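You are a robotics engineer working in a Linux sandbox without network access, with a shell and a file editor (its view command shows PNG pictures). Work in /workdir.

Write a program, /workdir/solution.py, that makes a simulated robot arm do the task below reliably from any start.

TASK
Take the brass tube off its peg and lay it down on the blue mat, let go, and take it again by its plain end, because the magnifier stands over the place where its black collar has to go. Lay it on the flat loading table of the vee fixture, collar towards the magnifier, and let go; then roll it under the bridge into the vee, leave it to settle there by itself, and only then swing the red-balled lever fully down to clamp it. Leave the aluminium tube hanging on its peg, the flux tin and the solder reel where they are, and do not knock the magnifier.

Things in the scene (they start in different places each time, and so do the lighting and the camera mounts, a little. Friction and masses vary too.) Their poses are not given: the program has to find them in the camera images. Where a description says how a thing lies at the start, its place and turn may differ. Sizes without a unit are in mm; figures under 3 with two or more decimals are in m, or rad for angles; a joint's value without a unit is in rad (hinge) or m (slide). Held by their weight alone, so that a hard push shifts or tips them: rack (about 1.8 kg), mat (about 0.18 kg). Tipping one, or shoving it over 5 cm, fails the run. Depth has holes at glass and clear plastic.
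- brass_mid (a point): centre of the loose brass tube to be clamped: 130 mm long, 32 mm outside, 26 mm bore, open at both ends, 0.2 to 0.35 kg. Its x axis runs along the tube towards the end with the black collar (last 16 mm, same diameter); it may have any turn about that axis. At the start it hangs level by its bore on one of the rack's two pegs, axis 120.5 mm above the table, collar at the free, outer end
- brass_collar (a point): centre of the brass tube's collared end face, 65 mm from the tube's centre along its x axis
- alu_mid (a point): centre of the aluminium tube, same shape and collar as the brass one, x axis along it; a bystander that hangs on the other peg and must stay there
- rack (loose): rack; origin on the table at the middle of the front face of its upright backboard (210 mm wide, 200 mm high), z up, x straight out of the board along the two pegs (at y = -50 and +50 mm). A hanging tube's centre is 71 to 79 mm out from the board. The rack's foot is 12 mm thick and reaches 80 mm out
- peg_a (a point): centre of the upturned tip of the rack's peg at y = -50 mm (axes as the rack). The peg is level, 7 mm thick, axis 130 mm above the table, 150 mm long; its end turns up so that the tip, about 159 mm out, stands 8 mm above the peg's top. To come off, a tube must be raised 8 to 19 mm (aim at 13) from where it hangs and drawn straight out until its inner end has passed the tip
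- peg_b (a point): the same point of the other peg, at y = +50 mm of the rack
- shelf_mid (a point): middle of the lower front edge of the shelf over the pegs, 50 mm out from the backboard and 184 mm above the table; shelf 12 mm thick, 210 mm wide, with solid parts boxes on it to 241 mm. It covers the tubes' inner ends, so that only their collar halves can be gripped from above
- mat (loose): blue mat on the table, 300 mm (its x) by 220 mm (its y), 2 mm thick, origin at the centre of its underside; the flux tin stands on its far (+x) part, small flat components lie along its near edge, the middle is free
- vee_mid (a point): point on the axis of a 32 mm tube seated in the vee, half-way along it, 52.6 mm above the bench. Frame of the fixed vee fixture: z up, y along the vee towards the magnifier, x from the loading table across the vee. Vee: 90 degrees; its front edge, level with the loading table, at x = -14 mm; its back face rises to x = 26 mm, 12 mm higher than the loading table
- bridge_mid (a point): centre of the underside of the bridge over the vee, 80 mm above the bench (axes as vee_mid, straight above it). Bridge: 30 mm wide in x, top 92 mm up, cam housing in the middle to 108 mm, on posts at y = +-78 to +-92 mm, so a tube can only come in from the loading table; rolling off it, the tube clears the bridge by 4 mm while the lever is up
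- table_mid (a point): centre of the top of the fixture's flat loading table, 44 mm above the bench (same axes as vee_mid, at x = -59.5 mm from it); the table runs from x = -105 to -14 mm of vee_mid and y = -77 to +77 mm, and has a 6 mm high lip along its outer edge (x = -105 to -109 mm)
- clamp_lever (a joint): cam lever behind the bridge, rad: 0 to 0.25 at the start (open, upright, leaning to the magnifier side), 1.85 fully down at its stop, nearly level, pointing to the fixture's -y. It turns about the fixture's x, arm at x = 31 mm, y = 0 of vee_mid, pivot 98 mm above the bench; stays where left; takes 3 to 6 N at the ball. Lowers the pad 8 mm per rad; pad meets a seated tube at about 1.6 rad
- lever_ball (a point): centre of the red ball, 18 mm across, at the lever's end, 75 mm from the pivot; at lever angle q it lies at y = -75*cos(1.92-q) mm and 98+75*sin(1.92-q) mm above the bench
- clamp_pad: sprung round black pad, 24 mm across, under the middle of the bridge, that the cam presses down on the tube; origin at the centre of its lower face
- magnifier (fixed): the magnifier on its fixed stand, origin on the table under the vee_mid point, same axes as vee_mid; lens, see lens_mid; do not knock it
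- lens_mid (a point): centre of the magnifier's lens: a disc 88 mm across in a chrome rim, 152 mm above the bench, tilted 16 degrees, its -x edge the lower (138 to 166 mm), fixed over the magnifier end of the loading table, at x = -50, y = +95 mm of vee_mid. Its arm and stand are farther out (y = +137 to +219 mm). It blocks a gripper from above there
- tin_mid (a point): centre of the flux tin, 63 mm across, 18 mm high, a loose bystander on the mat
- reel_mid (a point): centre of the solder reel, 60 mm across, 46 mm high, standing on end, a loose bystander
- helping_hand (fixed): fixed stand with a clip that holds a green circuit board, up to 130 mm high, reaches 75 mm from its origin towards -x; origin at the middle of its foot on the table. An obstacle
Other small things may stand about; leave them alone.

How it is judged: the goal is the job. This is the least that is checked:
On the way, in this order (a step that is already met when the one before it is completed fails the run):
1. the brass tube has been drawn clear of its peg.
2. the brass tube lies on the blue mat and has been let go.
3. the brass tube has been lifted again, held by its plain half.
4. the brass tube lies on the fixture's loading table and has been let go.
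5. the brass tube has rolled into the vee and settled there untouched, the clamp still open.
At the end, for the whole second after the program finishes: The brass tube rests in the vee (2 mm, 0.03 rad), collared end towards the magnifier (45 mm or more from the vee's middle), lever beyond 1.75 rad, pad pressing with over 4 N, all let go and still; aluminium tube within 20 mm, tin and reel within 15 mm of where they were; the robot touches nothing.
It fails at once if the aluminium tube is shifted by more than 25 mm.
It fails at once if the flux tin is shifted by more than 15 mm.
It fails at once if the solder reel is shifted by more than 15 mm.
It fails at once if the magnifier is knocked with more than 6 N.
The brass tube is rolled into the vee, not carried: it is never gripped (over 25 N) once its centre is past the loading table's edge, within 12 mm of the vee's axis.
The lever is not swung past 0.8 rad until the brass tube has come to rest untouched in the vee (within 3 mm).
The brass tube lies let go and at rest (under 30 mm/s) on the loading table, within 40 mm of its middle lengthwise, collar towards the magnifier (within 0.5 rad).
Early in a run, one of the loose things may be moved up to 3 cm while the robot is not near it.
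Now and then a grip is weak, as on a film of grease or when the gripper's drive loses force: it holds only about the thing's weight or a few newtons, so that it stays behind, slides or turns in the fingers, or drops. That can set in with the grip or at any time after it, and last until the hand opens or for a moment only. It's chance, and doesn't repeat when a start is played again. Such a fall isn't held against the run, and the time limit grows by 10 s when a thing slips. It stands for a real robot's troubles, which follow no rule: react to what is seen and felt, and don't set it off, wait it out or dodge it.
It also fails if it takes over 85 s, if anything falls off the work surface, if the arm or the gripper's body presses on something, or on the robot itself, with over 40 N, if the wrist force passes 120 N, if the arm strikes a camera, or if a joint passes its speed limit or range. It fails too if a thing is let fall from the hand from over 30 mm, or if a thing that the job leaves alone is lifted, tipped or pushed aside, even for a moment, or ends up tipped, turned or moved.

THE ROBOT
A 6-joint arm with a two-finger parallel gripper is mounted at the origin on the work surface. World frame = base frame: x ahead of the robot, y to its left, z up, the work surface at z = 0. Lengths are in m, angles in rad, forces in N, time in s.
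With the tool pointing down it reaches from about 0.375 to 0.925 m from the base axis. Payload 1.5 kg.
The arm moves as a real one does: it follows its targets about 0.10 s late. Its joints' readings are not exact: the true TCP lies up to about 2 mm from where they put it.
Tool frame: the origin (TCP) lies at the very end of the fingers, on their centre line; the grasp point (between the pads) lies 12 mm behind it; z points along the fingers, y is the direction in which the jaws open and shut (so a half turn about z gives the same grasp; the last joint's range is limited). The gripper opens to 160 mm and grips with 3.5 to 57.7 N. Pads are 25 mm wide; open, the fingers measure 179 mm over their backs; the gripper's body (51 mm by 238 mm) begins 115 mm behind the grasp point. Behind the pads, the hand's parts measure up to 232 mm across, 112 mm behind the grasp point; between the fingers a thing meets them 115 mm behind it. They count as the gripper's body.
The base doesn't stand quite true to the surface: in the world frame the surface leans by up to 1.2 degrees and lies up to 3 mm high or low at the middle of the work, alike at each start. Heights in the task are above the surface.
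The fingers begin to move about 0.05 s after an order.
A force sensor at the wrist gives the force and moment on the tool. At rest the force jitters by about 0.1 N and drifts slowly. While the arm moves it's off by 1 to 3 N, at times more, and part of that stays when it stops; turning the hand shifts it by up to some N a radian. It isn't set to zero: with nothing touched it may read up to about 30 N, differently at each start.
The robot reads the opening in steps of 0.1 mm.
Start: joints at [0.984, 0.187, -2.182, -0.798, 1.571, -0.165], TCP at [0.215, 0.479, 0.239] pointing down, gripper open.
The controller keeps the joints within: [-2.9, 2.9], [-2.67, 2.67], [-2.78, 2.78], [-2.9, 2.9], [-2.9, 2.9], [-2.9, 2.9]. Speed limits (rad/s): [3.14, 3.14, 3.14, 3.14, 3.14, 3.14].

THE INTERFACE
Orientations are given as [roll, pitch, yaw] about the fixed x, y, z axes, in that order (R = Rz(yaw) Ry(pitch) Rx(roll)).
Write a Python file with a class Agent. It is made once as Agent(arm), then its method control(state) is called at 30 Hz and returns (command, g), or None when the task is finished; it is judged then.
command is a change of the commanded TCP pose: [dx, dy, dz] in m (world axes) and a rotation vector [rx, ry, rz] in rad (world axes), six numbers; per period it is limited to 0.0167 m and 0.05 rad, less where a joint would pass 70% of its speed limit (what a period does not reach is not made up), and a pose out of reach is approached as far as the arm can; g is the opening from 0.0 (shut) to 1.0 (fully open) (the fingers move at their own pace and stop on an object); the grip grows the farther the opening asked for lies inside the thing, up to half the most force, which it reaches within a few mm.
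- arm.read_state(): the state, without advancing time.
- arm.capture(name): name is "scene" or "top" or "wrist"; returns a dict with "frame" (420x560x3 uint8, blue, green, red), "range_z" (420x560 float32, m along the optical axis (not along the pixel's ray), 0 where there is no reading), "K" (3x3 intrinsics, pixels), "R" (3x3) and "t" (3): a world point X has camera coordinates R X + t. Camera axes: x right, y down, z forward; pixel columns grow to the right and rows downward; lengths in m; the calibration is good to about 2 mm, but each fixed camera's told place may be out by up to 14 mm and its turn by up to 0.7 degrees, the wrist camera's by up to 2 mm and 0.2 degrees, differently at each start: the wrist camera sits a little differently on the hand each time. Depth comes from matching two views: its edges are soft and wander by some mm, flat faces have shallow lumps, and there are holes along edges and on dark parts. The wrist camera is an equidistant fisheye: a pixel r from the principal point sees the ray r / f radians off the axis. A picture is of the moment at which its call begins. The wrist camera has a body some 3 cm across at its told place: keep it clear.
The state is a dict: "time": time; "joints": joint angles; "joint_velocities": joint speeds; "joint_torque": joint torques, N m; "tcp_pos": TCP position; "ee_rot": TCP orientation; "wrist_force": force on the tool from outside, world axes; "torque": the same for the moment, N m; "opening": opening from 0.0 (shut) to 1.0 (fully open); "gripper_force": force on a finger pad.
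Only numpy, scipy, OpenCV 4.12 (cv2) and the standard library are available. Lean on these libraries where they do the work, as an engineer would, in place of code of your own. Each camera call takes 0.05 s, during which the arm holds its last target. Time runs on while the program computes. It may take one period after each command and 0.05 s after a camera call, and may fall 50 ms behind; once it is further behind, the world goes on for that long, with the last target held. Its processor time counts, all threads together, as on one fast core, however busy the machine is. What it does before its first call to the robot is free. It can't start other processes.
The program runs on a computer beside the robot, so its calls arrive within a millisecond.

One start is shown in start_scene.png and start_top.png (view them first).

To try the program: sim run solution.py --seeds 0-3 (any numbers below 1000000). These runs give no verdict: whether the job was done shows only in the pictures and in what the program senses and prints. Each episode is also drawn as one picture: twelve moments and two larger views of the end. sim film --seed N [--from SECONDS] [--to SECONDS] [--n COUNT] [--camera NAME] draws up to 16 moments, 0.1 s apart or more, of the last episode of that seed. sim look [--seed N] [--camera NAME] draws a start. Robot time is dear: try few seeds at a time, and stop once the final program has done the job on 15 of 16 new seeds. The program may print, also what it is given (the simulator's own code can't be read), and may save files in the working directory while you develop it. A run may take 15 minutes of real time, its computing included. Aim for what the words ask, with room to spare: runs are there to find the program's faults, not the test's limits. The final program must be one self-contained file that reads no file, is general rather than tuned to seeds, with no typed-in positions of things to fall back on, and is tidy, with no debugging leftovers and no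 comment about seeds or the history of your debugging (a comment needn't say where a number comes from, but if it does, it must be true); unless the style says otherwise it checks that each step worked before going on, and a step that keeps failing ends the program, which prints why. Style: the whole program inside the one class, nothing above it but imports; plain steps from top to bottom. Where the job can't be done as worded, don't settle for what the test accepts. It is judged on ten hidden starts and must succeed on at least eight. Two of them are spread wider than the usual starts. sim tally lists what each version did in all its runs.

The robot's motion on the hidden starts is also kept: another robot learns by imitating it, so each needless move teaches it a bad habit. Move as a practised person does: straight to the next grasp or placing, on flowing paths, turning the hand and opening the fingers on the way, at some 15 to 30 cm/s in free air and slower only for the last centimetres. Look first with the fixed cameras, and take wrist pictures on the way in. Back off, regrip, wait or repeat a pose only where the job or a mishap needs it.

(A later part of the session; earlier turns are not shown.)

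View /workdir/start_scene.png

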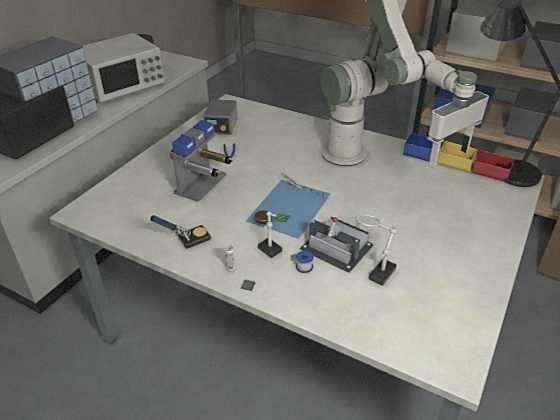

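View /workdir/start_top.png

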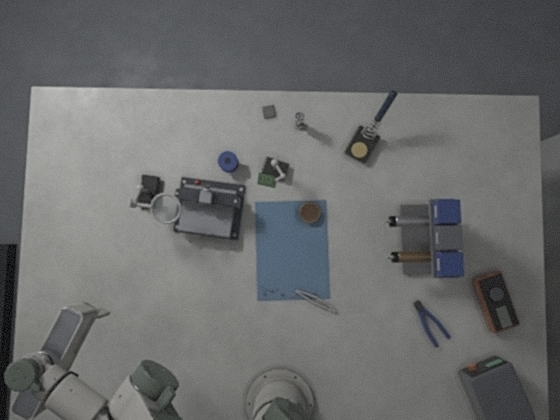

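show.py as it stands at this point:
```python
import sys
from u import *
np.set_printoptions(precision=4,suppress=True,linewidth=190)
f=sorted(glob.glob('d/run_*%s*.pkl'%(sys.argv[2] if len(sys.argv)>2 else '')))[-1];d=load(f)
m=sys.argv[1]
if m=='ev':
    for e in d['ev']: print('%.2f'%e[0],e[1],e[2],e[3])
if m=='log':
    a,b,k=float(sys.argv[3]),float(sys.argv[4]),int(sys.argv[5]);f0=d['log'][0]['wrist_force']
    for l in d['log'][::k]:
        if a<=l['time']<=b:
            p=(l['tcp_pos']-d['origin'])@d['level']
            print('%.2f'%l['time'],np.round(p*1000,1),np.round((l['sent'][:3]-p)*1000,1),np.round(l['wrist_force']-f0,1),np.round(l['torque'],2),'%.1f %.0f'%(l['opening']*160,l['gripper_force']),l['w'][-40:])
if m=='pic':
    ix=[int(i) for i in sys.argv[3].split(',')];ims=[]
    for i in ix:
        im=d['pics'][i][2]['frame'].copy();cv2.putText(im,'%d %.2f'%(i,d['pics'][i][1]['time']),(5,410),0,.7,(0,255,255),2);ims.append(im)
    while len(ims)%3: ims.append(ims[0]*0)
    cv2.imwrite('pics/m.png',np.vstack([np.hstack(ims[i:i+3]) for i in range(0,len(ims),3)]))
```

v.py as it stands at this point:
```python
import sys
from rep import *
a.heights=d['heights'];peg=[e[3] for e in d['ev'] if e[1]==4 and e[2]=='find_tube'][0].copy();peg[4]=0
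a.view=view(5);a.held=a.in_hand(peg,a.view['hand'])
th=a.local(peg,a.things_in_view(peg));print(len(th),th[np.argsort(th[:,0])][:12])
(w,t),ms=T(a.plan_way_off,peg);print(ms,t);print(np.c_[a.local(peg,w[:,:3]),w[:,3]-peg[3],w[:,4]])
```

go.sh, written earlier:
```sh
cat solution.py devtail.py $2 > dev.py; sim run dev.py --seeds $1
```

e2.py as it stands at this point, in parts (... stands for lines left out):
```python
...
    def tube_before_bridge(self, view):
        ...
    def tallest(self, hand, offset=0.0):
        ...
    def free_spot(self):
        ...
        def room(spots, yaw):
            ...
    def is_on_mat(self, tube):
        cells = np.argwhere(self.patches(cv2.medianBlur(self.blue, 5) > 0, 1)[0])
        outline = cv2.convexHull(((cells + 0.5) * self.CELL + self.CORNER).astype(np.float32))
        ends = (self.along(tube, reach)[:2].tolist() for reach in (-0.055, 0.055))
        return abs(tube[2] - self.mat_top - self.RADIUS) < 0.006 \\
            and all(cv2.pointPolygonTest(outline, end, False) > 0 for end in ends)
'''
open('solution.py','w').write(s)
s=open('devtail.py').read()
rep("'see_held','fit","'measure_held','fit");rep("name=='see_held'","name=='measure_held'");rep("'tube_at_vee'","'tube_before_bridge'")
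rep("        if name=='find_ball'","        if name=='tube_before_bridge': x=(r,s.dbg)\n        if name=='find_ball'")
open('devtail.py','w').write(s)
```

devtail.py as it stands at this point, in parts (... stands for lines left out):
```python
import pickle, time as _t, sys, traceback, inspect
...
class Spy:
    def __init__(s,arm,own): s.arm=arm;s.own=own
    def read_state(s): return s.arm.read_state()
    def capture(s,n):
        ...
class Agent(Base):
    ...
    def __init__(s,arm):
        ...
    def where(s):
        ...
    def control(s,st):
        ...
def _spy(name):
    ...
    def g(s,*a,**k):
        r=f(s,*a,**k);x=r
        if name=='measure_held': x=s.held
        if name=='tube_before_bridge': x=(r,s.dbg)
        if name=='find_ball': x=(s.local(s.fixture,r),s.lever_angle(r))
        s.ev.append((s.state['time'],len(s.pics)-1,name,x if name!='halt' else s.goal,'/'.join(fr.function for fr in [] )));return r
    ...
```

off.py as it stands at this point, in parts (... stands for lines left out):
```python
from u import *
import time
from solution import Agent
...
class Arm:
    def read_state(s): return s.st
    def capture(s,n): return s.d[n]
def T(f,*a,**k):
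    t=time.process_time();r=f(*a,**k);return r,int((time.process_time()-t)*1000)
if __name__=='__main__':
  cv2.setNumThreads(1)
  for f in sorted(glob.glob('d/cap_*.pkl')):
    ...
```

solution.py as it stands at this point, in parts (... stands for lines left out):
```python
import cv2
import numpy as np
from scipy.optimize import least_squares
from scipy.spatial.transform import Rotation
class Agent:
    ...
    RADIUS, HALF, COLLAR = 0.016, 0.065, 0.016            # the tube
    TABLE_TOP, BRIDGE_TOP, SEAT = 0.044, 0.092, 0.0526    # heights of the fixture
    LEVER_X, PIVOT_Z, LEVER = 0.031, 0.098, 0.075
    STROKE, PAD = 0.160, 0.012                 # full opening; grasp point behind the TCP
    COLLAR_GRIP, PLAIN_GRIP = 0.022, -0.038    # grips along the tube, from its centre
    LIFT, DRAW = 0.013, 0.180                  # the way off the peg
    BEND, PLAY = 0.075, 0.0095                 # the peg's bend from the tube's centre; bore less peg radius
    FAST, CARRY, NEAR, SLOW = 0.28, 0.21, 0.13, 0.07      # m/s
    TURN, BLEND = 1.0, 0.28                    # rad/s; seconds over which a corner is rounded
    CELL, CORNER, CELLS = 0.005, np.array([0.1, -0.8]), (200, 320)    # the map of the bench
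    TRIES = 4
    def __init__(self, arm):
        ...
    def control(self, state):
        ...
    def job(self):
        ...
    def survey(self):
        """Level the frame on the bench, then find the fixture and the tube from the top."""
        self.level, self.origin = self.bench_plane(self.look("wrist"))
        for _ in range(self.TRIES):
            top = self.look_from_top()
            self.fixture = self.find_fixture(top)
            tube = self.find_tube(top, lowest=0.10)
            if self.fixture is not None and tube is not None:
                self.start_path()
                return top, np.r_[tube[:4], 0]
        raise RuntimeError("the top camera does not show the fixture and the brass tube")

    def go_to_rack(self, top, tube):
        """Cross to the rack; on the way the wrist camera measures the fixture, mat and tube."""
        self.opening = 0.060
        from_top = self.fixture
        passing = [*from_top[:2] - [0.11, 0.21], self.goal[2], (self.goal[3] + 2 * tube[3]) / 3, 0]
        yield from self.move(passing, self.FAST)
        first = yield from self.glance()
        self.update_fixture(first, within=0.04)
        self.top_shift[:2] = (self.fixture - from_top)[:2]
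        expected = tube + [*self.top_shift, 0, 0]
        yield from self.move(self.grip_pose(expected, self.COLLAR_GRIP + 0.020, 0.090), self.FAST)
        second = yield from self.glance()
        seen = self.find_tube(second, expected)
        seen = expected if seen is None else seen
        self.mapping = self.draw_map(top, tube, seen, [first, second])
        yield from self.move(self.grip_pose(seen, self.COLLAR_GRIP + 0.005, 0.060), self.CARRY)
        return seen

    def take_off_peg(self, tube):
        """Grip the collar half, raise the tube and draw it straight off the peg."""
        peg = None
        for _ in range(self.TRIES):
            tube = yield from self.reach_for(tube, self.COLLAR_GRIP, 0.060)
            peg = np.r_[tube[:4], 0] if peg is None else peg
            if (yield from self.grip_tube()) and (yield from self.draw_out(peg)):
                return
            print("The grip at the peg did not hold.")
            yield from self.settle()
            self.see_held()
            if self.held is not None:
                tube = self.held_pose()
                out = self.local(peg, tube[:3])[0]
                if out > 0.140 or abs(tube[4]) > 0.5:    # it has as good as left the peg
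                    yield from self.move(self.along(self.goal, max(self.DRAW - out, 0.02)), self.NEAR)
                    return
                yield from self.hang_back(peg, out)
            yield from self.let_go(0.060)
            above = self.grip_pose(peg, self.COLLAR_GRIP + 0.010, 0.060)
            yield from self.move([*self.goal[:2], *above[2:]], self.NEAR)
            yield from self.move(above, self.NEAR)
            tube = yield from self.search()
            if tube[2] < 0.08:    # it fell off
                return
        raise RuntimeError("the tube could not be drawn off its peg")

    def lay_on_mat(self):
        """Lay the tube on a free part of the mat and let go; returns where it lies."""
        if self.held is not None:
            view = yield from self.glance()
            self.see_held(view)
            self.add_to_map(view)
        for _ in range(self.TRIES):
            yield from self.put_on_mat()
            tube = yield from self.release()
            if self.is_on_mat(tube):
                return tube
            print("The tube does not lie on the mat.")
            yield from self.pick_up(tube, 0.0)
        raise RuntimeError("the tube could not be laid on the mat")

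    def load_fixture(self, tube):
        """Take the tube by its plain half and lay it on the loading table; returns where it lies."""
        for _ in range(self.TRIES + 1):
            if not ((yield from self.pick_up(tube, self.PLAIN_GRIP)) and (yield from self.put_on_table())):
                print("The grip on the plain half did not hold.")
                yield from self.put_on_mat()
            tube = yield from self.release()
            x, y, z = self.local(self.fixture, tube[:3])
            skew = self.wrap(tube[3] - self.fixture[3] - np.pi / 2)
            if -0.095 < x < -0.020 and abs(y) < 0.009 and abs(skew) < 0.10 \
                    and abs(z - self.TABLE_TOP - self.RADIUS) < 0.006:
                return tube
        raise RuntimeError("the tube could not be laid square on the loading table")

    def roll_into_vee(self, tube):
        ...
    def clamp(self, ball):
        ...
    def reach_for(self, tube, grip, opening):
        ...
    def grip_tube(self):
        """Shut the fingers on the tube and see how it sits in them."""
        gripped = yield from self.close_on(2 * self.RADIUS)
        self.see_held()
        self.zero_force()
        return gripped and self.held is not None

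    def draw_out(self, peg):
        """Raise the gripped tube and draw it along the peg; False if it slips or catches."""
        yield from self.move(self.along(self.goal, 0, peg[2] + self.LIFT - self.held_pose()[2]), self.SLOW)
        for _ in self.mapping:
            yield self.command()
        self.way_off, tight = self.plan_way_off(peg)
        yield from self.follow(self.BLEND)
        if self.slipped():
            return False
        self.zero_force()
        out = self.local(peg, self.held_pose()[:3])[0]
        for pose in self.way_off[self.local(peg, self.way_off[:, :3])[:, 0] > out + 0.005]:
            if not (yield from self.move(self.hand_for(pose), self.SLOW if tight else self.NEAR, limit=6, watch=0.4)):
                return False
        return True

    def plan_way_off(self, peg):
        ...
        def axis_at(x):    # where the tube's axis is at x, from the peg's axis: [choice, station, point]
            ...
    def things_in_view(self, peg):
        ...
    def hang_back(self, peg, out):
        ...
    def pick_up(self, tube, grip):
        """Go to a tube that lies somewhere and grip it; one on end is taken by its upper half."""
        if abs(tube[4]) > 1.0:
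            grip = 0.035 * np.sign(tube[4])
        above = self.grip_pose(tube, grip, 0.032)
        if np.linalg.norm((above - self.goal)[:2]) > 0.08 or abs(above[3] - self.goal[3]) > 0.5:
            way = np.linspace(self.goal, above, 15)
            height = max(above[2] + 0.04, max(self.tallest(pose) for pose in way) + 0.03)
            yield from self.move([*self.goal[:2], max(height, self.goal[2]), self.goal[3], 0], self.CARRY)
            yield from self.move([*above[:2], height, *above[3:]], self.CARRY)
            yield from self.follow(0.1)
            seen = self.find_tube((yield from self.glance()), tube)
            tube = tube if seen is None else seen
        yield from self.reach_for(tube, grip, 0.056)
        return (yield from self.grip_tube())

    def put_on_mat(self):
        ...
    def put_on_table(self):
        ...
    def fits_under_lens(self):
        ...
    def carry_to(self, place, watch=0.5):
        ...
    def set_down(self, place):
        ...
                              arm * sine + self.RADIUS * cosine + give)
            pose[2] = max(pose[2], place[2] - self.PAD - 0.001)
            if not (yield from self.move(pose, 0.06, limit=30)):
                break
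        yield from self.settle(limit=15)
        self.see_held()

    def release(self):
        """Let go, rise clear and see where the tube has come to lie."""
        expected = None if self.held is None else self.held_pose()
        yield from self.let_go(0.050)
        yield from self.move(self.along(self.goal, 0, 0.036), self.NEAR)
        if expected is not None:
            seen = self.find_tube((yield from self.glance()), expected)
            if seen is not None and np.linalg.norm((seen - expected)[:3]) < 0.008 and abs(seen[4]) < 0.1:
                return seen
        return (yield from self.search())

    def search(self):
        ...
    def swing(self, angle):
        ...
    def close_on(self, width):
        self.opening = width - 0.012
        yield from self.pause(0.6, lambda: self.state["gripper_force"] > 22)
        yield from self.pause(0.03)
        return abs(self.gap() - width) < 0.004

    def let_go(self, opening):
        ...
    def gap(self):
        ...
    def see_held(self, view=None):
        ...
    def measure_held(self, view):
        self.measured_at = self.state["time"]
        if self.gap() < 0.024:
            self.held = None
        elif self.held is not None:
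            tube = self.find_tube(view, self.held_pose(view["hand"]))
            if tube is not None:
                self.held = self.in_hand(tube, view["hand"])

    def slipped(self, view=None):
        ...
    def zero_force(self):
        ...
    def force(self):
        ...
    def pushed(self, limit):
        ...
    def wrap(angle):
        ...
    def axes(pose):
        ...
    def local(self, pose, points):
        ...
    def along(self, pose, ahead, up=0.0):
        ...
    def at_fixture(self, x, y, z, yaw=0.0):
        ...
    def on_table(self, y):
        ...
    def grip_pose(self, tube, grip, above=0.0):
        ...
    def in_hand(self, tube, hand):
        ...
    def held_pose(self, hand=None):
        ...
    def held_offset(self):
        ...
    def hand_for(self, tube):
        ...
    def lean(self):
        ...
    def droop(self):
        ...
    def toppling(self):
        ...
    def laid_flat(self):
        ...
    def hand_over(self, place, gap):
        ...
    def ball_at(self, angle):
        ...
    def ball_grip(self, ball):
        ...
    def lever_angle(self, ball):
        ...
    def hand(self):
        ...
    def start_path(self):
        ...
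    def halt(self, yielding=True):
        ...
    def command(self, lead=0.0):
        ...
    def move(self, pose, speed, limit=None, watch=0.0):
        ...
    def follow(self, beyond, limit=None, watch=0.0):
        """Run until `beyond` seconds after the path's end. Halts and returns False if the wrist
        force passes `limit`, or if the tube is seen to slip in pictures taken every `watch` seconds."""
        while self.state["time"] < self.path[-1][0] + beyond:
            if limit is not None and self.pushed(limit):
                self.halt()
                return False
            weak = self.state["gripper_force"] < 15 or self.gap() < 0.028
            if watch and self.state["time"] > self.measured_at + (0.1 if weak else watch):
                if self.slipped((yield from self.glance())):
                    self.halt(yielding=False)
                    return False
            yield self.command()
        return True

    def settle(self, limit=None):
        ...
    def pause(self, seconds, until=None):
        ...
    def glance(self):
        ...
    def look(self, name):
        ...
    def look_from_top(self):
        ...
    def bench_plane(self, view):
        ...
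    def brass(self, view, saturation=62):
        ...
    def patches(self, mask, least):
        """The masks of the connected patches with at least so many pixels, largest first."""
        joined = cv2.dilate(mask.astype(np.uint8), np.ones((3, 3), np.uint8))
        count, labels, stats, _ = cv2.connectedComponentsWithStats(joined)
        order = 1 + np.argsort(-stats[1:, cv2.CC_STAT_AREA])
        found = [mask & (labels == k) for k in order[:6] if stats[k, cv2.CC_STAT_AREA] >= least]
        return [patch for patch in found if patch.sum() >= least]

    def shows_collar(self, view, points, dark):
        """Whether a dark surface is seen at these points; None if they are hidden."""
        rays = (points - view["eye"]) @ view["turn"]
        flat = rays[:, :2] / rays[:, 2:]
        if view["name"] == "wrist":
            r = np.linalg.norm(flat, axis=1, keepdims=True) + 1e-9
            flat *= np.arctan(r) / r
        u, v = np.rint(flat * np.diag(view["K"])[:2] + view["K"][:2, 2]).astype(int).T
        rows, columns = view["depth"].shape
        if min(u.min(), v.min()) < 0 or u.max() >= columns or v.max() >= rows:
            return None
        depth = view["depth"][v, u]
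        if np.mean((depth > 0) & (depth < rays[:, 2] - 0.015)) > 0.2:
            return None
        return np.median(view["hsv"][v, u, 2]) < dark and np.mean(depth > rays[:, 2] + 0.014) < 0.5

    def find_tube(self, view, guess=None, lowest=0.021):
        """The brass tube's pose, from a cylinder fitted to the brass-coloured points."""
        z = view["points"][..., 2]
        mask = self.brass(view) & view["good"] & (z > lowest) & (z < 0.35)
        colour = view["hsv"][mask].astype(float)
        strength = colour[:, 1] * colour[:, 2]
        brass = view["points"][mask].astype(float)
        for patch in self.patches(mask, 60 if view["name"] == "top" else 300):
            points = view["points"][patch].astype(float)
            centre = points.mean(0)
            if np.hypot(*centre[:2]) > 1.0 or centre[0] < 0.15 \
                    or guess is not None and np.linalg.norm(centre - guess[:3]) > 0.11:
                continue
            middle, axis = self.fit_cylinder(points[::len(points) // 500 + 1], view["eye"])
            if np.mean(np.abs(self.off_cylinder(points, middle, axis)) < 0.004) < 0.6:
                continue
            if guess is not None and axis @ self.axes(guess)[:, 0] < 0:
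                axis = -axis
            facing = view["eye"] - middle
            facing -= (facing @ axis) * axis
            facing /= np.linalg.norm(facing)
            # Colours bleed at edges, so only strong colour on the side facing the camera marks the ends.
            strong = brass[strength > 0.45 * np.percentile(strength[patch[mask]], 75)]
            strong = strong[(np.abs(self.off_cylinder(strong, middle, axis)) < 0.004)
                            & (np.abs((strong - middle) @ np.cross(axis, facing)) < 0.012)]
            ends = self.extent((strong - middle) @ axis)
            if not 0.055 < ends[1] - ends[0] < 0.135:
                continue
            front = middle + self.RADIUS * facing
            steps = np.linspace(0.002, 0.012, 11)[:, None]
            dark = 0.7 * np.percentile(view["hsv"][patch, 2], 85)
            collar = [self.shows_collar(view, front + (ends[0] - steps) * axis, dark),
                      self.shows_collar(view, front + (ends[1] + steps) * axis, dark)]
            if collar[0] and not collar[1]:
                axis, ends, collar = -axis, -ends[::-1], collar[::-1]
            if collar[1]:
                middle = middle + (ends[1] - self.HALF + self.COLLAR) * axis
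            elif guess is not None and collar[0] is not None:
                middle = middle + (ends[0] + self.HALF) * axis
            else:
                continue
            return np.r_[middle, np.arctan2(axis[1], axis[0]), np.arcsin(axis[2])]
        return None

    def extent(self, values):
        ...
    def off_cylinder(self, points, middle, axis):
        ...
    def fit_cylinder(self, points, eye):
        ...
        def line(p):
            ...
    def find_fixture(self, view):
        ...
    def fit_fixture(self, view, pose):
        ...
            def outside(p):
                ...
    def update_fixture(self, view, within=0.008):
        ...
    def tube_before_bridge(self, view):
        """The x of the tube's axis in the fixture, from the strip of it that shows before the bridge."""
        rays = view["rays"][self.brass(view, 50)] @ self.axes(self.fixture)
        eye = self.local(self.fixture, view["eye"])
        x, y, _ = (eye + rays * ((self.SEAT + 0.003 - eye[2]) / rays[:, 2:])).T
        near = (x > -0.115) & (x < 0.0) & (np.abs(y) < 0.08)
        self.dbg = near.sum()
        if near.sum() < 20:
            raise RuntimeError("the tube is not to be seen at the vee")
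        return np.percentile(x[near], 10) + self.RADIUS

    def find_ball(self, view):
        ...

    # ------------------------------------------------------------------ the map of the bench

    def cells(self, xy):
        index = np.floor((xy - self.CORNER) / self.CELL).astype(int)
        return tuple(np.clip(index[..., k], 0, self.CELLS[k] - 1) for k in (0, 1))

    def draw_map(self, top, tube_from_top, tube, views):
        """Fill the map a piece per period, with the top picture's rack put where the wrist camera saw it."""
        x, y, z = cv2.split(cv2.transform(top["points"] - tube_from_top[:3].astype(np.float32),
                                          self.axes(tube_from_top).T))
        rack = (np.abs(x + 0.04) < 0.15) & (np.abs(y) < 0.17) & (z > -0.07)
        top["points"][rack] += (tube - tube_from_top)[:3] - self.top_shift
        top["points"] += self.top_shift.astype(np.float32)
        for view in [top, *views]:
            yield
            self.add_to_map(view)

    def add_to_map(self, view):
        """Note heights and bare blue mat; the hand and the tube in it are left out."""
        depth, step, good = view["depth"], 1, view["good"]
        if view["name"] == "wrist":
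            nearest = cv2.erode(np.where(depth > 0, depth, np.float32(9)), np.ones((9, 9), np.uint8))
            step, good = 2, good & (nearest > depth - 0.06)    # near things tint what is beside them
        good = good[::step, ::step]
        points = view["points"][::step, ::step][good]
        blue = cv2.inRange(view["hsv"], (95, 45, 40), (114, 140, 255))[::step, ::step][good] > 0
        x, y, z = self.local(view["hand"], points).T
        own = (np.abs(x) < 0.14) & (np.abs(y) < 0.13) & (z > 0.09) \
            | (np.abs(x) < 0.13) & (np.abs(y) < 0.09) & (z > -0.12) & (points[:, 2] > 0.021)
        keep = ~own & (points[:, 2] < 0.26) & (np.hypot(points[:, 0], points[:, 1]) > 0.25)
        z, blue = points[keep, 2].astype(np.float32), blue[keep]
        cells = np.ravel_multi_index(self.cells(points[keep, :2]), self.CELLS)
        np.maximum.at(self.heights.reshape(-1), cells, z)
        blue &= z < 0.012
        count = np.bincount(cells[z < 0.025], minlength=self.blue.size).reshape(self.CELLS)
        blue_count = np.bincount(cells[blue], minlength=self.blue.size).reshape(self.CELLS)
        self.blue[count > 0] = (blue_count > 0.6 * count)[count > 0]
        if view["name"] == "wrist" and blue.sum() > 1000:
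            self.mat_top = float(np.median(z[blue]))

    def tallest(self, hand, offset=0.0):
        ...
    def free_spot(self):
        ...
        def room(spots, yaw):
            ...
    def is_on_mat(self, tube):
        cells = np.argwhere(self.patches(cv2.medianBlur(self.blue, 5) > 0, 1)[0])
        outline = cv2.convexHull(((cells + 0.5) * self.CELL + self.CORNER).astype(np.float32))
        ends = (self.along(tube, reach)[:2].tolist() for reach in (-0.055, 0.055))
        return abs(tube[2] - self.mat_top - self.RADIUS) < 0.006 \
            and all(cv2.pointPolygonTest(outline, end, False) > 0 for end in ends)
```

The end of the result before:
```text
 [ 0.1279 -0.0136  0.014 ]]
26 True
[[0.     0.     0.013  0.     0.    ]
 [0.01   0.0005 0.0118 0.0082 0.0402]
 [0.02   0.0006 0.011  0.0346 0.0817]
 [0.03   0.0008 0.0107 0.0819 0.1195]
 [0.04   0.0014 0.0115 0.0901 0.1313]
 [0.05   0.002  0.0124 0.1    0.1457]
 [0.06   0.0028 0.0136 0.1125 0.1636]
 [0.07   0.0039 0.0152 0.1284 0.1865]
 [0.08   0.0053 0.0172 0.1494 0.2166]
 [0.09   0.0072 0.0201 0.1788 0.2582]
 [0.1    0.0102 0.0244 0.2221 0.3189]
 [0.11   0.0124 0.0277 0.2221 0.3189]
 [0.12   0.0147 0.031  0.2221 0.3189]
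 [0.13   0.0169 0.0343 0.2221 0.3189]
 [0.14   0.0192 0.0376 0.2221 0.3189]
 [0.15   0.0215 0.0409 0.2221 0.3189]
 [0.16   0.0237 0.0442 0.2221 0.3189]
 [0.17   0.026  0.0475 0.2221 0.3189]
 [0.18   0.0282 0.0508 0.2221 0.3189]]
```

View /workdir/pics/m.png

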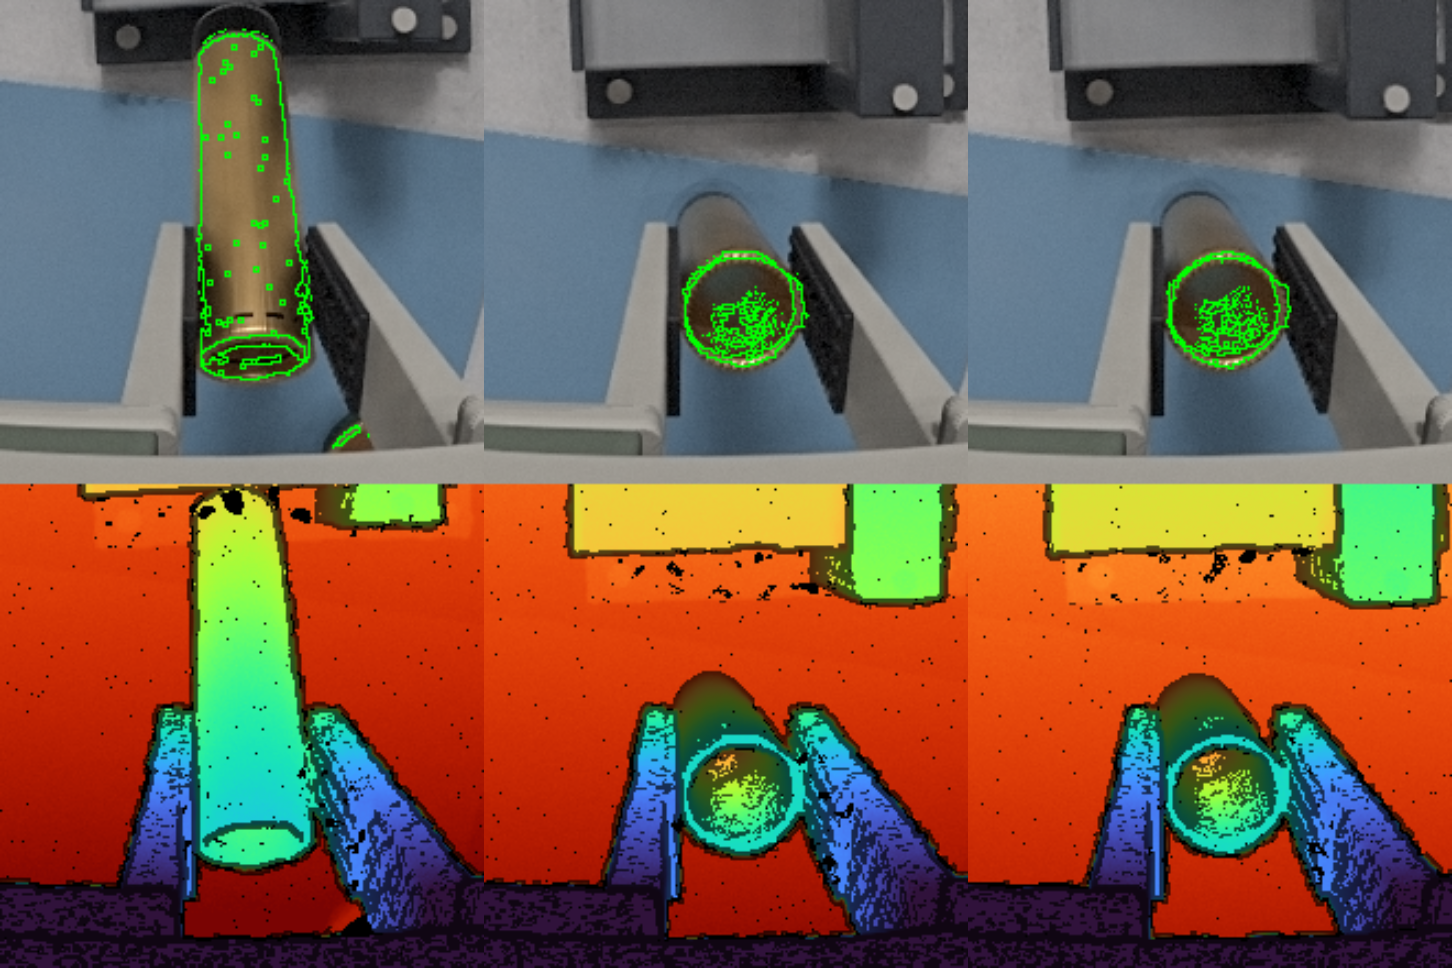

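```bash
cd /workdir; cat > e9.py <<'E'
exec(open('ed.py').read())
a=s.index('    def shows_collar(');b=s.index('    def find_tube(')
s=s[:a]+'''    def probe(self, view, points):
        """How far behind these points the seen surface lies, and how bright it is; None if out of view."""
        rays = (points - view["eye"]) @ view["turn"]
        flat = rays[:, :2] / rays[:, 2:]
        if view["name"] == "wrist":
            r = np.linalg.norm(flat, axis=1, keepdims=True) + 1e-9
            flat *= np.arctan(r) / r
        u, v = np.rint(flat * np.diag(view["K"])[:2] + view["K"][:2, 2]).astype(int).T
        rows, columns = view["depth"].shape
        if min(u.min(), v.min()) < 0 or u.max() >= columns or v.max() >= rows:
            return None
        depth = view["depth"][v, u]
        return np.where(depth > 0, depth - rays[:, 2], 0), np.median(view["hsv"][v, u, 2])

    def shows_collar(self, view, points, dark):
        """Whether a dark surface is seen at these points; None if they are hidden."""
        seen = self.probe(view, points)
        if seen is None or np.mean(seen[0] < -0.015) > 0.2:
            return None
        return seen[1] < dark and np.median(seen[0]) < 0.014

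'''+s[b:]
rep('''            tube = self.find_tube(view, self.held_pose(view["hand"]))
            if tube is not None:
                self.held = self.in_hand(tube, view["hand"])
''','''            before = self.held_pose(view["hand"])
            tube = self.find_tube(view, before)
            if tube is not None:
                self.held = self.in_hand(tube, view["hand"])
                return
            seen = self.probe(view, before[:3] + np.linspace(0.045, 0.060, 9)[:, None] * self.axes(before)[:, 0])
            if seen is not None and np.median(seen[0]) > 0:    # swung down: the camera sees it end on
                offset = self.held_offset()
                self.held = np.array([0, 0, self.PAD - abs(offset), 0, -np.copysign(np.pi / 2, offset)])
''')
a=s.index('''        self.see_held()
        if self.held is None or self.lean()''');b=s.index('    def release(')
s=s[:a]+'''        for _ in range(self.TRIES):
            self.see_held()
            if self.held is None or self.lean()[0] < 0.05:
                return
            yield from self.ease_down(place[2])

    def ease_down(self, height):
        """Lead the grip part or all of the way down round the tube's lower end, pressing lightly on it."""
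        tilt, way = self.lean()
        arm = self.HALF - np.sign(self.held[4]) * self.held_offset()
        start, give = self.goal, 0.0
        for angle in np.linspace(tilt, 0.7 * (tilt > 1.1), int(min(tilt, 1) * 30) + 2)[1:]:
            give = np.clip(give + 0.00005 * (self.force()[2] - 5), -0.003, 0.010)
            cosine, sine = np.cos(angle) - np.cos(tilt), np.sin(angle) - np.sin(tilt)
            pose = self.along(start, way * (arm * cosine - self.RADIUS * sine),
                              arm * sine + self.RADIUS * cosine + give)
            pose[2] = max(pose[2], height - self.PAD - 0.001)
            if not (yield from self.move(pose, self.SLOW, limit=25)):
                break
        yield from self.settle(limit=15)

'''+s[b:]
open('solution.py','w').write(s)
E
python3 e9.py; cd tok; touch lay_on_mat+0.3+weak put_on_table+0.8+weak swing+0.5+drop put_on_table+1.6+weak; cd ..;  rm d/run_* d/pic_*; sh go.sh 6,15,17,18 fault.py
```

```text
seed 6: ran (24.15 s)
  peaks (forces smoothed over 0.04 s; joint_speed as a share of its limit): {'wrist_N': 26.13, 'joint_speed': 0.46}
  printed:
    FAULT ('put_on_table', 1.6, 'weak')
    inject at 12.45
    Done: the brass tube is clamped in the vee.
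    /workdir/d/run_219943565.pkl fix [0.4997 0.2222 0.0004 0.1178 0.    ] take_off_peg 3.2 lay_on_mat 6.5 load_fixture 9.3 roll_into_vee 15.1 clamp 18.0
seed 15: ran (32.16 s, 0.06 s of it while the program computed)
  peaks (forces smoothed over 0.04 s; joint_speed as a share of its limit): {'wrist_N': 21.84, 'joint_speed': 0.43}
  printed:
    FAULT ('put_on_table', 0.8, 'weak')
    inject at 12.40
    The grip on the plain half did not hold.
    Done: the brass tube is clamped in the vee.
    /workdir/d/run_220002405.pkl fix [0.5617 0.2856 0.0007 0.1164 0.    ] take_off_peg 2.9 lay_on_mat 7.4 load_fixture 10.0 roll_into_vee 23.0 clamp 25.9
seed 17: ran (23.37 s, 0.13 s of it while the program computed)
  peaks (forces smoothed over 0.04 s; joint_speed as a share of its limit): {'wrist_N': 26.53, 'joint_speed': 0.35}
  printed:
    FAULT ('lay_on_mat', 0.3, 'weak')
    inject at 6.93
    Done: the brass tube is clamped in the vee.
    /workdir/d/run_219942295.pkl fix [ 0.4821  0.1218 -0.0011  0.1869  0.    ] take_off_peg 3.3 lay_on_mat 6.6 load_fixture 9.8 roll_into_vee 14.3 clamp 17.2
seed 18: ran (25.69 s, 0.09 s of it while the program computed)
  peaks (forces smoothed over 0.04 s; joint_speed as a share of its limit): {'wrist_N': 23.46, 'joint_speed': 0.38}
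  printed:
    FAULT ('swing', 0.5, 'drop')
    inject at 18.32
    The lever is not fully down.
    Done: the brass tube is clamped in the vee.
    /workdir/d/run_219971993.pkl fix [ 0.4855  0.1867 -0.0006  0.1815  0.    ] take_off_peg 3.2 lay_on_mat 6.4 load_fixture 8.9 roll_into_vee 13.4 clamp 16.2
seed 6 drawn, picture: /workdir/pics/film_43_6.png
seed 15 drawn, picture: /workdir/pics/film_43_15.png
seed 17 drawn, picture: /workdir/pics/film_43_17.png
seed 18 drawn, picture: /workdir/pics/film_43_18.png
4 run
```

```bash
cd /workdir; python3 show.py log 002405 4.9 8.4 3;  python3 show.py ev 002405 | grep -v find_tube | sed -n '16,34p'; echo;python3 show.py ev 943565 | grep -v find_tube | tail -16; echo; python3 show.py ev 942295 | grep -v find_tube | sed -n '6,18p'; sim film --seed 15 --from 12.2 --to 18.5 --n 16
```

```text
4.95 [ 583.9 -208.8  122.1] [1.6 3.3 0.1] [-0.  -0.3 -2.2] [0.11 0.03 0.04] 31.7 29 take_off_peg/draw_out/move/follow
5.05 [ 584.8 -206.8  121.9] [2.1 6.3 0.3] [ 0.1 -0.8 -1.5] [0.09 0.01 0.04] 31.7 29 take_off_peg/draw_out/move/follow
5.15 [ 586.1 -201.9  121.5] [2.3 8.1 0.9] [-0.6 -0.  -1.9] [0.08 0.02 0.04] 31.7 29 take_off_peg/draw_out/move/follow
5.25 [ 587.8 -195.2  121.9] [ 1.8 10.1  1. ] [ 0.2 -0.7 -2. ] [0.03 0.   0.04] 31.7 29 take_off_peg/draw_out/move/follow/glance
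5.40 [ 589.7 -184.6  123. ] [1.  8.1 0.8] [ 0.3 -0.9 -0.9] [-0.12  0.04  0.04] 31.7 29 take_off_peg/draw_out/move/follow
5.50 [ 590.5 -177.8  123.6] [1.1 8.2 1. ] [-0.2  0.5 -1.8] [-0.03  0.02  0.04] 31.7 29 take_off_peg/draw_out/move/follow
5.60 [ 591.2 -172.4  124.6] [1.4 9.7 1. ] [-0.4 -1.5 -3.5] [-0.2   0.08  0.04] 31.7 29 take_off_peg/draw_out/move/follow
5.70 [ 593.  -165.2  126.1] [0.5 9.3 0.7] [ 0.1 -0.1 -1.6] [-0.11  0.01  0.04] 31.7 29 take_off_peg/draw_out/move/follow
5.80 [ 593.8 -157.9  127. ] [ 0.9 12.3  1.8] [-0.4 -0.1 -1.8] [-0.17  0.02  0.04] 31.7 29 take_off_peg/draw_out/move/follow
5.95 [ 594.7 -147.5  128.6] [0.7 8.6 1.9] [-0.3 -0.5 -2.8] [-0.22  0.02  0.04] 31.7 29 take_off_peg/draw_out/move/follow
6.05 [ 595.1 -140.1  130.1] [0.9 7.9 2.4] [-0.2  1.1 -1.2] [-0.18  0.01  0.04] 31.7 29 take_off_peg/draw_out/move/follow
6.15 [ 595.1 -133.4  131.6] [1.4 7.8 3.1] [ 0.1  0.1 -1.4] [-0.28  0.06  0.04] 31.7 29 take_off_peg/draw_out/move/follow
6.25 [ 595.7 -126.9  133.8] [1.3 8.  3.1] [ 0.7 -0.1 -1.3] [-0.3   0.05  0.04] 31.7 29 take_off_peg/draw_out/move/follow
6.40 [ 597.2 -117.1  137.7] [0.7 8.2 2.2] [ 0.  -0.2 -2. ] [-0.27  0.09  0.04] 31.7 29 take_off_peg/draw_out/move/follow
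6.50 [ 598.4 -111.8  140. ] [0.1 9.5 1.8] [-0.2 -1.3 -2.4] [-0.48  0.08  0.03] 31.7 29 take_off_peg/draw_out/move/follow
6.60 [ 598.9 -103.8  141.9] [0.1 8.2 1.8] [-0.1  0.3 -1.5] [-0.31  0.04  0.03] 31.7 29 take_off_peg/draw_out/move/follow
6.70 [598.9 -96.8 143.3] [0.7 7.9 2.3] [ 0.3 -0.4 -1.2] [-0.35  0.06  0.03] 31.7 29 take_off_peg/draw_out/move/follow
6.80 [599.3 -89.9 145.2] [1.  9.5 2.9] [-0.7  0.2 -2.5] [-0.36  0.05  0.04] 31.7 29 take_off_peg/draw_out/move/follow/glance
6.95 [600.4 -79.6 148.3] [0.7 7.5 2.2] [-0.2  1.6 -1.4] [-0.21 -0.01  0.02] 31.7 29 take_off_peg/draw_out/move/follow
7.05 [600.8 -73.7 150. ] [0.9 8.3 2.4] [-0.8  0.1 -1.7] [-0.36  0.06  0.03] 31.7 29 take_off_peg/draw_out/move/follow
7.15 [601.5 -66.8 152. ] [0.9 8.1 2.3] [-0.3 -0.1 -2.3] [-0.36  0.06  0.04] 31.7 29 take_off_peg/draw_out/move/follow
7.25 [602.2 -60.  154. ] [0.8 8.  2.3] [ 0.2 -0.3 -1.5] [-0.33  0.05  0.03] 31.7 29 take_off_peg/draw_out/move/follow
7.35 [602.8 -53.4 155.9] [ 1.2 11.5  3.3] [ 0.4  0.1 -1.9] [-0.36  0.05  0.04] 31.7 29 take_off_peg/draw_out/move/follow
7.55 [604.1 -39.8 159.7] [-0.7  7.   2.6] [-0.8  0.8 -0.6] [-0.27  0.07  0.04] 31.7 29 y_on_mat/put_on_mat/carry_to/move/follow
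7.65 [603.7 -34.7 161.7] [-7.9  5.8  1.6] [-0.  -1.3 -1.9] [-0.44 -0.01  0.02] 31.7 29 y_on_mat/put_on_mat/carry_to/move/follow
7.75 [598.5 -29.9 163.8] [-16.9   3.3  -2.5] [ 1.1  0.4 -1. ] [-0.28 -0.09  0.  ] 31.7 29 y_on_mat/put_on_mat/carry_to/move/follow
7.85 [585.8 -27.4 163. ] [-22.3   2.1  -9.1] [ 2.  -2.4  0.2] [-0.25 -0.01  0.02] 31.7 29 y_on_mat/put_on_mat/carry_to/move/follow
7.95 [568.9 -25.9 157.8] [-22.4   1.7 -15.5] [-0.  -0.9 -1.5] [-0.22  0.03  0.04] 31.7 29 y_on_mat/put_on_mat/carry_to/move/follow
8.05 [551.2 -24.3 147.1] [-24.1   1.5 -22.3] [-1.3  0.6 -0.2] [-0.18  0.1   0.04] 31.7 29 t/put_on_mat/carry_to/move/follow/glance
8.20 [526.4 -21.9 125.7] [-18.6   0.6 -18.6] [-2.3  1.3 -4.1] [-0.02  0.35  0.07] 31.7 29 y_on_mat/put_on_mat/carry_to/move/follow
8.30 [514.7 -22.1 113.9] [-22.3   1.9 -21. ] [-0.2  0.  -1.3] [-0.1  -0.1   0.03] 31.7 29 y_on_mat/put_on_mat/carry_to/move/follow
8.40 [497.9 -20.6  98.4] [-21.    1.5 -19.7] [-0.9 -0.6 -2.4] [-0.04  0.07  0.04] 31.7 29 y_on_mat/put_on_mat/carry_to/move/follow
9.67 15 measure_held [-0.0219  0.0016  0.0105  0.0159  0.0025]
11.65 18 measure_held [ 0.039   0.0016  0.0099 -0.0085  0.0019]
12.27 19 measure_held [ 0.039   0.0016  0.0097 -0.0076 -0.0029]
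12.62 20 measure_held [ 0.0392  0.0017  0.0089 -0.0063 -0.0237]
12.83 21 measure_held [ 0.029   0.0021 -0.0164  0.0034 -0.7078]
12.83 21 halt [0.4866 0.0928 0.0749 1.657  0.    ]
13.28 22 measure_held [ 0.0265  0.002  -0.0181 -0.0004 -0.7761]
13.28 22 free_spot [ 0.4375 -0.0225  0.0179  1.6747  0.    ]
13.50 23 measure_held [ 0.0263  0.002  -0.0188  0.0029 -0.7888]
13.72 24 measure_held [ 0.0181  0.002  -0.0249  0.0026 -1.03  ]
13.72 24 halt [0.4783 0.0732 0.1096 1.6601 0.    ]
14.17 25 measure_held [ 0.0141  0.0022 -0.0261  0.0035 -1.1238]
14.17 25 free_spot [ 0.4375 -0.0225  0.0179  1.6785  0.    ]
14.38 26 measure_held [ 0.0141  0.0023 -0.0261  0.0003 -1.1264]
14.57 27 measure_held [ 0.0138  0.0019 -0.0267  0.0021 -1.137 ]
15.53 27 halt [0.437  0.0148 0.0973 1.6763 0.    ]
15.58 28 measure_held [ 0.0107  0.002  -0.0302  0.0001 -1.2335]
16.90 29 measure_held [ 0.0287  0.0019 -0.0156  0.0003 -0.677 ]
18.38 30 measure_held [0.0382 0.002  0.0091 0.0032 0.0033]

8.92 12 measure_held [-0.0219 -0.0004  0.0103 -0.0014  0.007 ]
10.90 15 measure_held [ 0.0386 -0.0002  0.0102  0.011   0.0017]
11.52 16 measure_held [ 0.0386 -0.0002  0.01    0.012  -0.0057]
12.13 17 measure_held [ 0.0386 -0.0002  0.01    0.0122 -0.0065]
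12.35 18 measure_held [ 0.0386 -0.0002  0.01    0.0096 -0.0072]
12.35 18 fit_fixture [ 0.4984  0.2226 -0.0003  0.1173  0.    ]
12.73 19 measure_held [ 0.0369 -0.0005 -0.0008  0.0012 -0.2732]
12.73 19 fit_fixture [ 0.4988  0.2235 -0.0002  0.1176  0.    ]
13.92 20 measure_held [ 0.0396 -0.0006  0.0002  0.0005 -0.2201]
14.73 21 measure_held [ 0.0385 -0.0004  0.0096  0.0034  0.0006]
18.07 23 fit_fixture [0.4997 0.2222 0.0004 0.1178 0.    ]
18.07 23 tube_before_bridge (np.float64(0.0006062615052484684), np.int64(558))
18.07 23 find_ball (array([0.0316, 0.0214, 0.1711]), np.float64(0.06518130273336342))
21.77 23 halt [0.5397 0.1506 0.097  1.6886 0.    ]
21.77 23 halt [0.5397 0.1506 0.097  1.6886 0.    ]
22.85 24 find_ball (array([ 0.0307, -0.0747,  0.1044]), np.float64(1.8350355117718644))

5.83 7 measure_held [-0.0231  0.0002  0.0102  0.0014  0.0098]
6.35 8 measure_held [-0.023   0.0003  0.0102 -0.      0.0113]
6.70 9 measure_held [-0.0232  0.0003  0.0103  0.0037  0.0095]
6.70 9 free_spot [ 0.4775 -0.1125  0.017   1.639   0.    ]
7.15 10 measure_held [-0.0231  0.0003  0.0102  0.0019  0.0138]
7.37 11 measure_held [-0.0205  0.0002 -0.      0.0023  0.4119]
8.48 12 measure_held [-0.021   0.0003  0.0001 -0.0011  0.354 ]
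9.40 13 measure_held [-0.023   0.0004  0.0097 -0.0041  0.0085]
11.38 16 measure_held [0.0382 0.0005 0.0102 0.0048 0.0039]
12.00 17 measure_held [ 0.0382  0.0004  0.01    0.0026 -0.0043]
12.62 18 measure_held [ 0.0383  0.0005  0.0099  0.0049 -0.0014]
12.62 18 fit_fixture [ 0.4808  0.1228 -0.0013  0.1888  0.    ]
13.00 19 measure_held [ 0.0382  0.0005  0.0099  0.0055 -0.0021]
picture: /workdir/pics/part_0_15.png
```

View /workdir/pics/part_0_15.png

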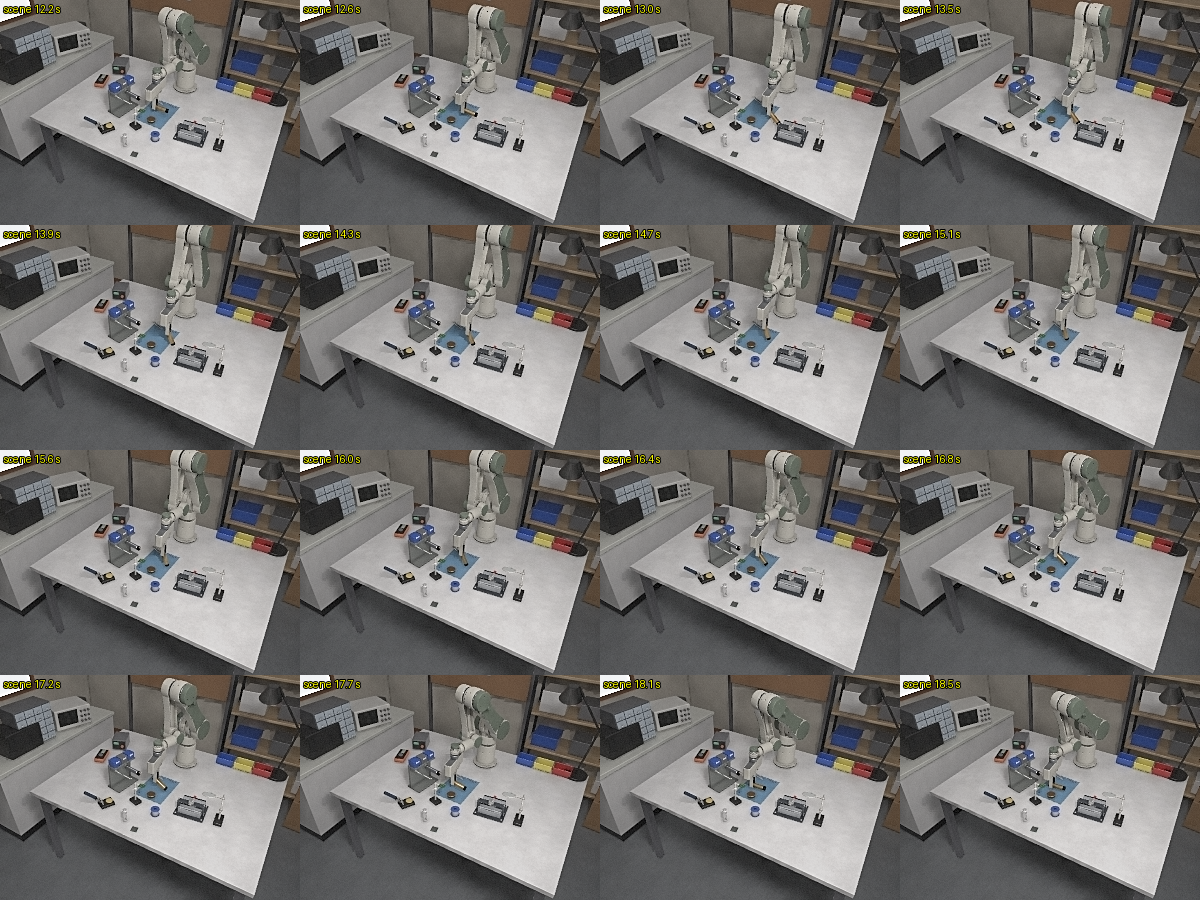

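```bash
cd /workdir; cat > e10.py <<'E'
exec(open('ed.py').read())
a=s.index('        passing = [*from_top');b=s.index('    def take_off_peg')
s=s[:a]+'''        passing = [from_top[0] - 0.11, max(from_top[1] - 0.21, tube[1] + 0.17), self.goal[2],
                   (self.goal[3] + 2 * tube[3]) / 3, 0]
        yield from self.move(passing, self.FAST)
        first = yield from self.glance()
        self.update_fixture(first, within=0.04)
        self.top_shift[:2] = (self.fixture - from_top)[:2]
        expected = tube + [*self.top_shift, 0, 0]
        yield from self.move(self.grip_pose(expected, self.COLLAR_GRIP + 0.060, 0.095), self.FAST)
        yield from self.move(self.grip_pose(expected, self.COLLAR_GRIP + 0.018, 0.068), self.NEAR)
        second = yield from self.glance()
        self.unmapped = top, tube, [first, second]
        seen = self.find_tube(second, expected)
        return expected if seen is None else seen

'''+s[b:]
rep('''        for _ in self.mapping:
            yield self.command()
''','''        if self.unmapped:
            yield from self.draw_map(peg)
''')
rep('''    def draw_map(self, top, tube_from_top, tube, views):
        """Fill the map a piece per period, with the top picture's rack put where the wrist camera saw it."""
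''','''    def draw_map(self, peg):
        """Fill the map, a picture per period, with the top picture's rack put where the wrist camera saw it."""
        (top, tube_from_top, views), self.unmapped = self.unmapped, None
''')
rep('(tube - tube_from_top)[:3]','(peg - tube_from_top)[:3]')
rep('''            yield
            self.add_to_map(view)''','''            yield self.command()
            self.add_to_map(view)''')
rep('''        good = good[::step, ::step]
        points = view["points"][::step, ::step][good]
''','''        points = view["points"][::step, ::step].copy()
        if view["name"] == "wrist":    # the flux in the tin gives no depth
            flux = cv2.erode(((depth == 0) & self.brass(view)).astype(np.uint8), np.ones((5, 5), np.uint8)) > 0
            rays = view["rays"][::step, ::step][flux[::step, ::step]]
            points[flux[::step, ::step]] = view["eye"] + rays * ((0.018 - view["eye"][2]) / rays[:, 2:])
            good = good | flux
        good = good[::step, ::step]
        points = points[good]
''')
rep('''        rays = view["rays"][self.brass(view, 50)] @''','''        low = (view["depth"] == 0) | (np.abs(view["points"][..., 2] - 0.060) < 0.025)
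        rays = view["rays"][self.brass(view, 50) & low] @''')
rep('        self.dbg = near.sum()\n','')
rep('''        mask = self.brass(view) & view["good"] &''','''        mask = self.brass(view, 48 if view["name"] == "top" else 62) & view["good"] &''')
rep('''        return abs(self.gap() - width) < 0.004
''','''        return abs(self.gap() - width) < 0.004 and self.state["gripper_force"] > 15
''')
rep('''        yield from self.reach_for(tube, grip, 0.056)
        return (yield from self.grip_tube())
''','''        yield from self.reach_for(tube, grip, 0.049)
        if not (yield from self.grip_tube()):
            print("The fingers have no firm hold of the tube.")
            self.held = None
''')
rep('self.let_go(0.050)','self.let_go(0.049)')
rep('''            if not ((yield from self.pick_up(tube, self.PLAIN_GRIP)) and (yield from self.put_on_table())):
''','''            yield from self.pick_up(tube, self.PLAIN_GRIP)
            if self.held is not None and not (yield from self.put_on_table()):
''')
rep('abs(y) < 0.009 and','abs(y) < 0.010 and')
rep('''        cells = np.argwhere(self.patches(cv2.medianBlur(self.blue, 5) > 0, 1)[0])
''','''        patches = self.patches(cv2.medianBlur(self.blue, 5) > 0, 100)
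        if not patches:
            raise RuntimeError("the blue mat is not to be seen")
        cells = np.argwhere(patches[0])
''')
open('solution.py','w').write(s)
s=open('devtail.py').read();rep("x=(r,s.dbg)","x=r");open('devtail.py','w').write(s)
E
python3 e10.py; cat > v.py <<'E'
from off import *
for f in sorted(glob.glob('d/cap_*.pkl')):
    d=pickle.load(open(f,'rb'));arm=Arm();arm.d=d;arm.st=d['st'];a=Agent(arm);a.state=arm.st
    top,t=a.survey();L=a.local(t,top['points'].reshape(-1,3));h=top['hsv'].reshape(-1,3)
    k=(abs(L[:,0]-.01)<.03)&(abs(L[:,1])<.01)&(abs(L[:,2])<.025);k2=(abs(L[:,0]-.01)<.03)&(abs(abs(L[:,1])-.1)<.01)&(abs(L[:,2])<.025)
    print(t[:4],np.percentile(h[k],[10,50],axis=0).ravel(),'alu',np.median(h[k2],0),'bench',np.median(a.look('wrist')['hsv'][100:200,200:400].reshape(-1,3),0))
E
python3 v.py; cd tok; touch lay_on_mat+0.0+drop draw_out+1.7+drop put_on_table+0.9+drop draw_out+1.5+weak; cd ..;  rm d/run_* d/pic_*; sh go.sh 19-22 fault.py
```

```text
[ 0.3998 -0.2696  0.1199  1.3251] [ 18.   84.6 107.   19.   88.  132. ] alu [115.   9. 147.] bench [ 19.  19. 141.]
[ 0.4732 -0.388   0.1179  1.7511] [ 16.  83.  83.  17.  95. 111.] alu [114.   9. 134.] bench [  8.   9. 149.]
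[ 0.5296 -0.3849  0.1203  1.4441] [18. 84. 71. 19. 89. 90.] alu [114.  13. 101.] bench [ 19.  16. 142.]
[ 0.4357 -0.3489  0.1199  1.42  ] [17. 89. 80. 17. 92. 96.] alu [115.  12. 106.] bench [ 12.  10. 157.]
[ 0.4338 -0.3459  0.1215  1.3859] [ 17.  87.  79.  18.  91. 100.] alu [115.   10.  119.5] bench [  4.  14. 160.]
[ 0.4825 -0.288   0.1198  1.6111] [ 17.   85.7  78.7  18.   89.  102.5] alu [114.   8. 130.] bench [ 18.  18. 147.]
[ 0.5109 -0.2685  0.1197  1.4631] [ 18.  81.  93.  18.  88. 122.] alu [120.  11. 131.] bench [ 25.  13. 131.]
[ 0.6144 -0.2786  0.1199  1.5427] [17.2 65.  74.  18.  72.  93. ] alu [114.   10.  105.5] bench [ 13.  12. 148.]
[ 0.5499 -0.2668  0.1189  1.7215] [ 18.  86.  83.  19.  89. 104.] alu [113.  10. 124.] bench [ 23.  19. 126.]
[ 0.6223 -0.3195  0.1214  1.6735] [ 18.  86.  83.  18.  90. 106.] alu [120.   6. 124.] bench [ 21.  22. 141.]
[ 0.4968 -0.3484  0.1193  1.4137] [ 17.   86.   88.9  17.   89.  106. ] alu [120.   8. 113.] bench [ 19.  22. 161.]
[ 0.5195 -0.3721  0.1214  1.3593] [ 18.   82.   83.3  19.   90.  103. ] alu [113.   9. 125.] bench [ 19.  15. 138.]
seed 19: ran (27.45 s, 0.07 s of it while the program computed)
  peaks (forces smoothed over 0.04 s; joint_speed as a share of its limit): {'wrist_N': 24.22, 'joint_speed': 0.38}
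  printed:
    FAULT ('lay_on_mat', 0.0, 'drop')
    inject at 6.82
    The tube does not lie on the mat.
    Done: the brass tube is clamped in the vee.
    /workdir/d/run_220178730.pkl fix [ 0.4107  0.3314 -0.0002  0.1209  0.    ] take_off_peg 3.5 lay_on_mat 6.8 load_fixture 13.3 roll_into_vee 18.5 clamp 21.4
seed 20: ran (33.86 s, 0.12 s of it while the program computed)
  peaks (forces smoothed over 0.04 s; joint_speed as a share of its limit): {'wrist_N': 24.19, 'joint_speed': 0.36}
  printed:
    FAULT ('draw_out', 1.5, 'weak')
    inject at 6.41
    The grip at the peg did not hold.
    The tube does not lie on the mat.
    Done: the brass tube is clamped in the vee.
    /workdir/d/run_220167407.pkl fix [ 0.5059  0.1269 -0.0003  0.0909  0.    ] take_off_peg 3.5 lay_on_mat 7.4 load_fixture 20.7 roll_into_vee 24.8 clamp 27.6
seed 21: ran (28.78 s, 0.05 s of it while the program computed)
  peaks (forces smoothed over 0.04 s; joint_speed as a share of its limit): {'wrist_N': 22.97, 'joint_speed': 0.37}
  printed:
    FAULT ('draw_out', 1.7, 'drop')
    The grip at the peg did not hold.
    inject at 6.32
    Done: the brass tube is clamped in the vee.
    /workdir/d/run_220156201.pkl fix [ 0.5183  0.3227 -0.0002 -0.1029  0.    ] take_off_peg 3.2 lay_on_mat 11.9 load_fixture 14.7 roll_into_vee 19.7 clamp 22.5
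seed 22: ran (27.58 s, 0.15 s of it while the program computed)
  peaks (forces smoothed over 0.04 s; joint_speed as a share of its limit): {'wrist_N': 24.51, 'joint_speed': 0.38}
  printed:
    FAULT ('put_on_table', 0.9, 'drop')
    inject at 11.32
    The grip on the plain half did not hold.
    Done: the brass tube is clamped in the vee.
    /workdir/d/run_220159173.pkl fix [ 0.4863  0.2465 -0.0001  0.0781  0.    ] take_off_peg 3.4 lay_on_mat 6.7 load_fixture 8.9 roll_into_vee 18.4 clamp 21.3
seed 19 drawn, picture: /workdir/pics/film_47_19.png
seed 20 drawn, picture: /workdir/pics/film_47_20.png
seed 21 drawn, picture: /workdir/pics/film_47_21.png
seed 22 drawn, picture: /workdir/pics/film_47_22.png
4 run
```

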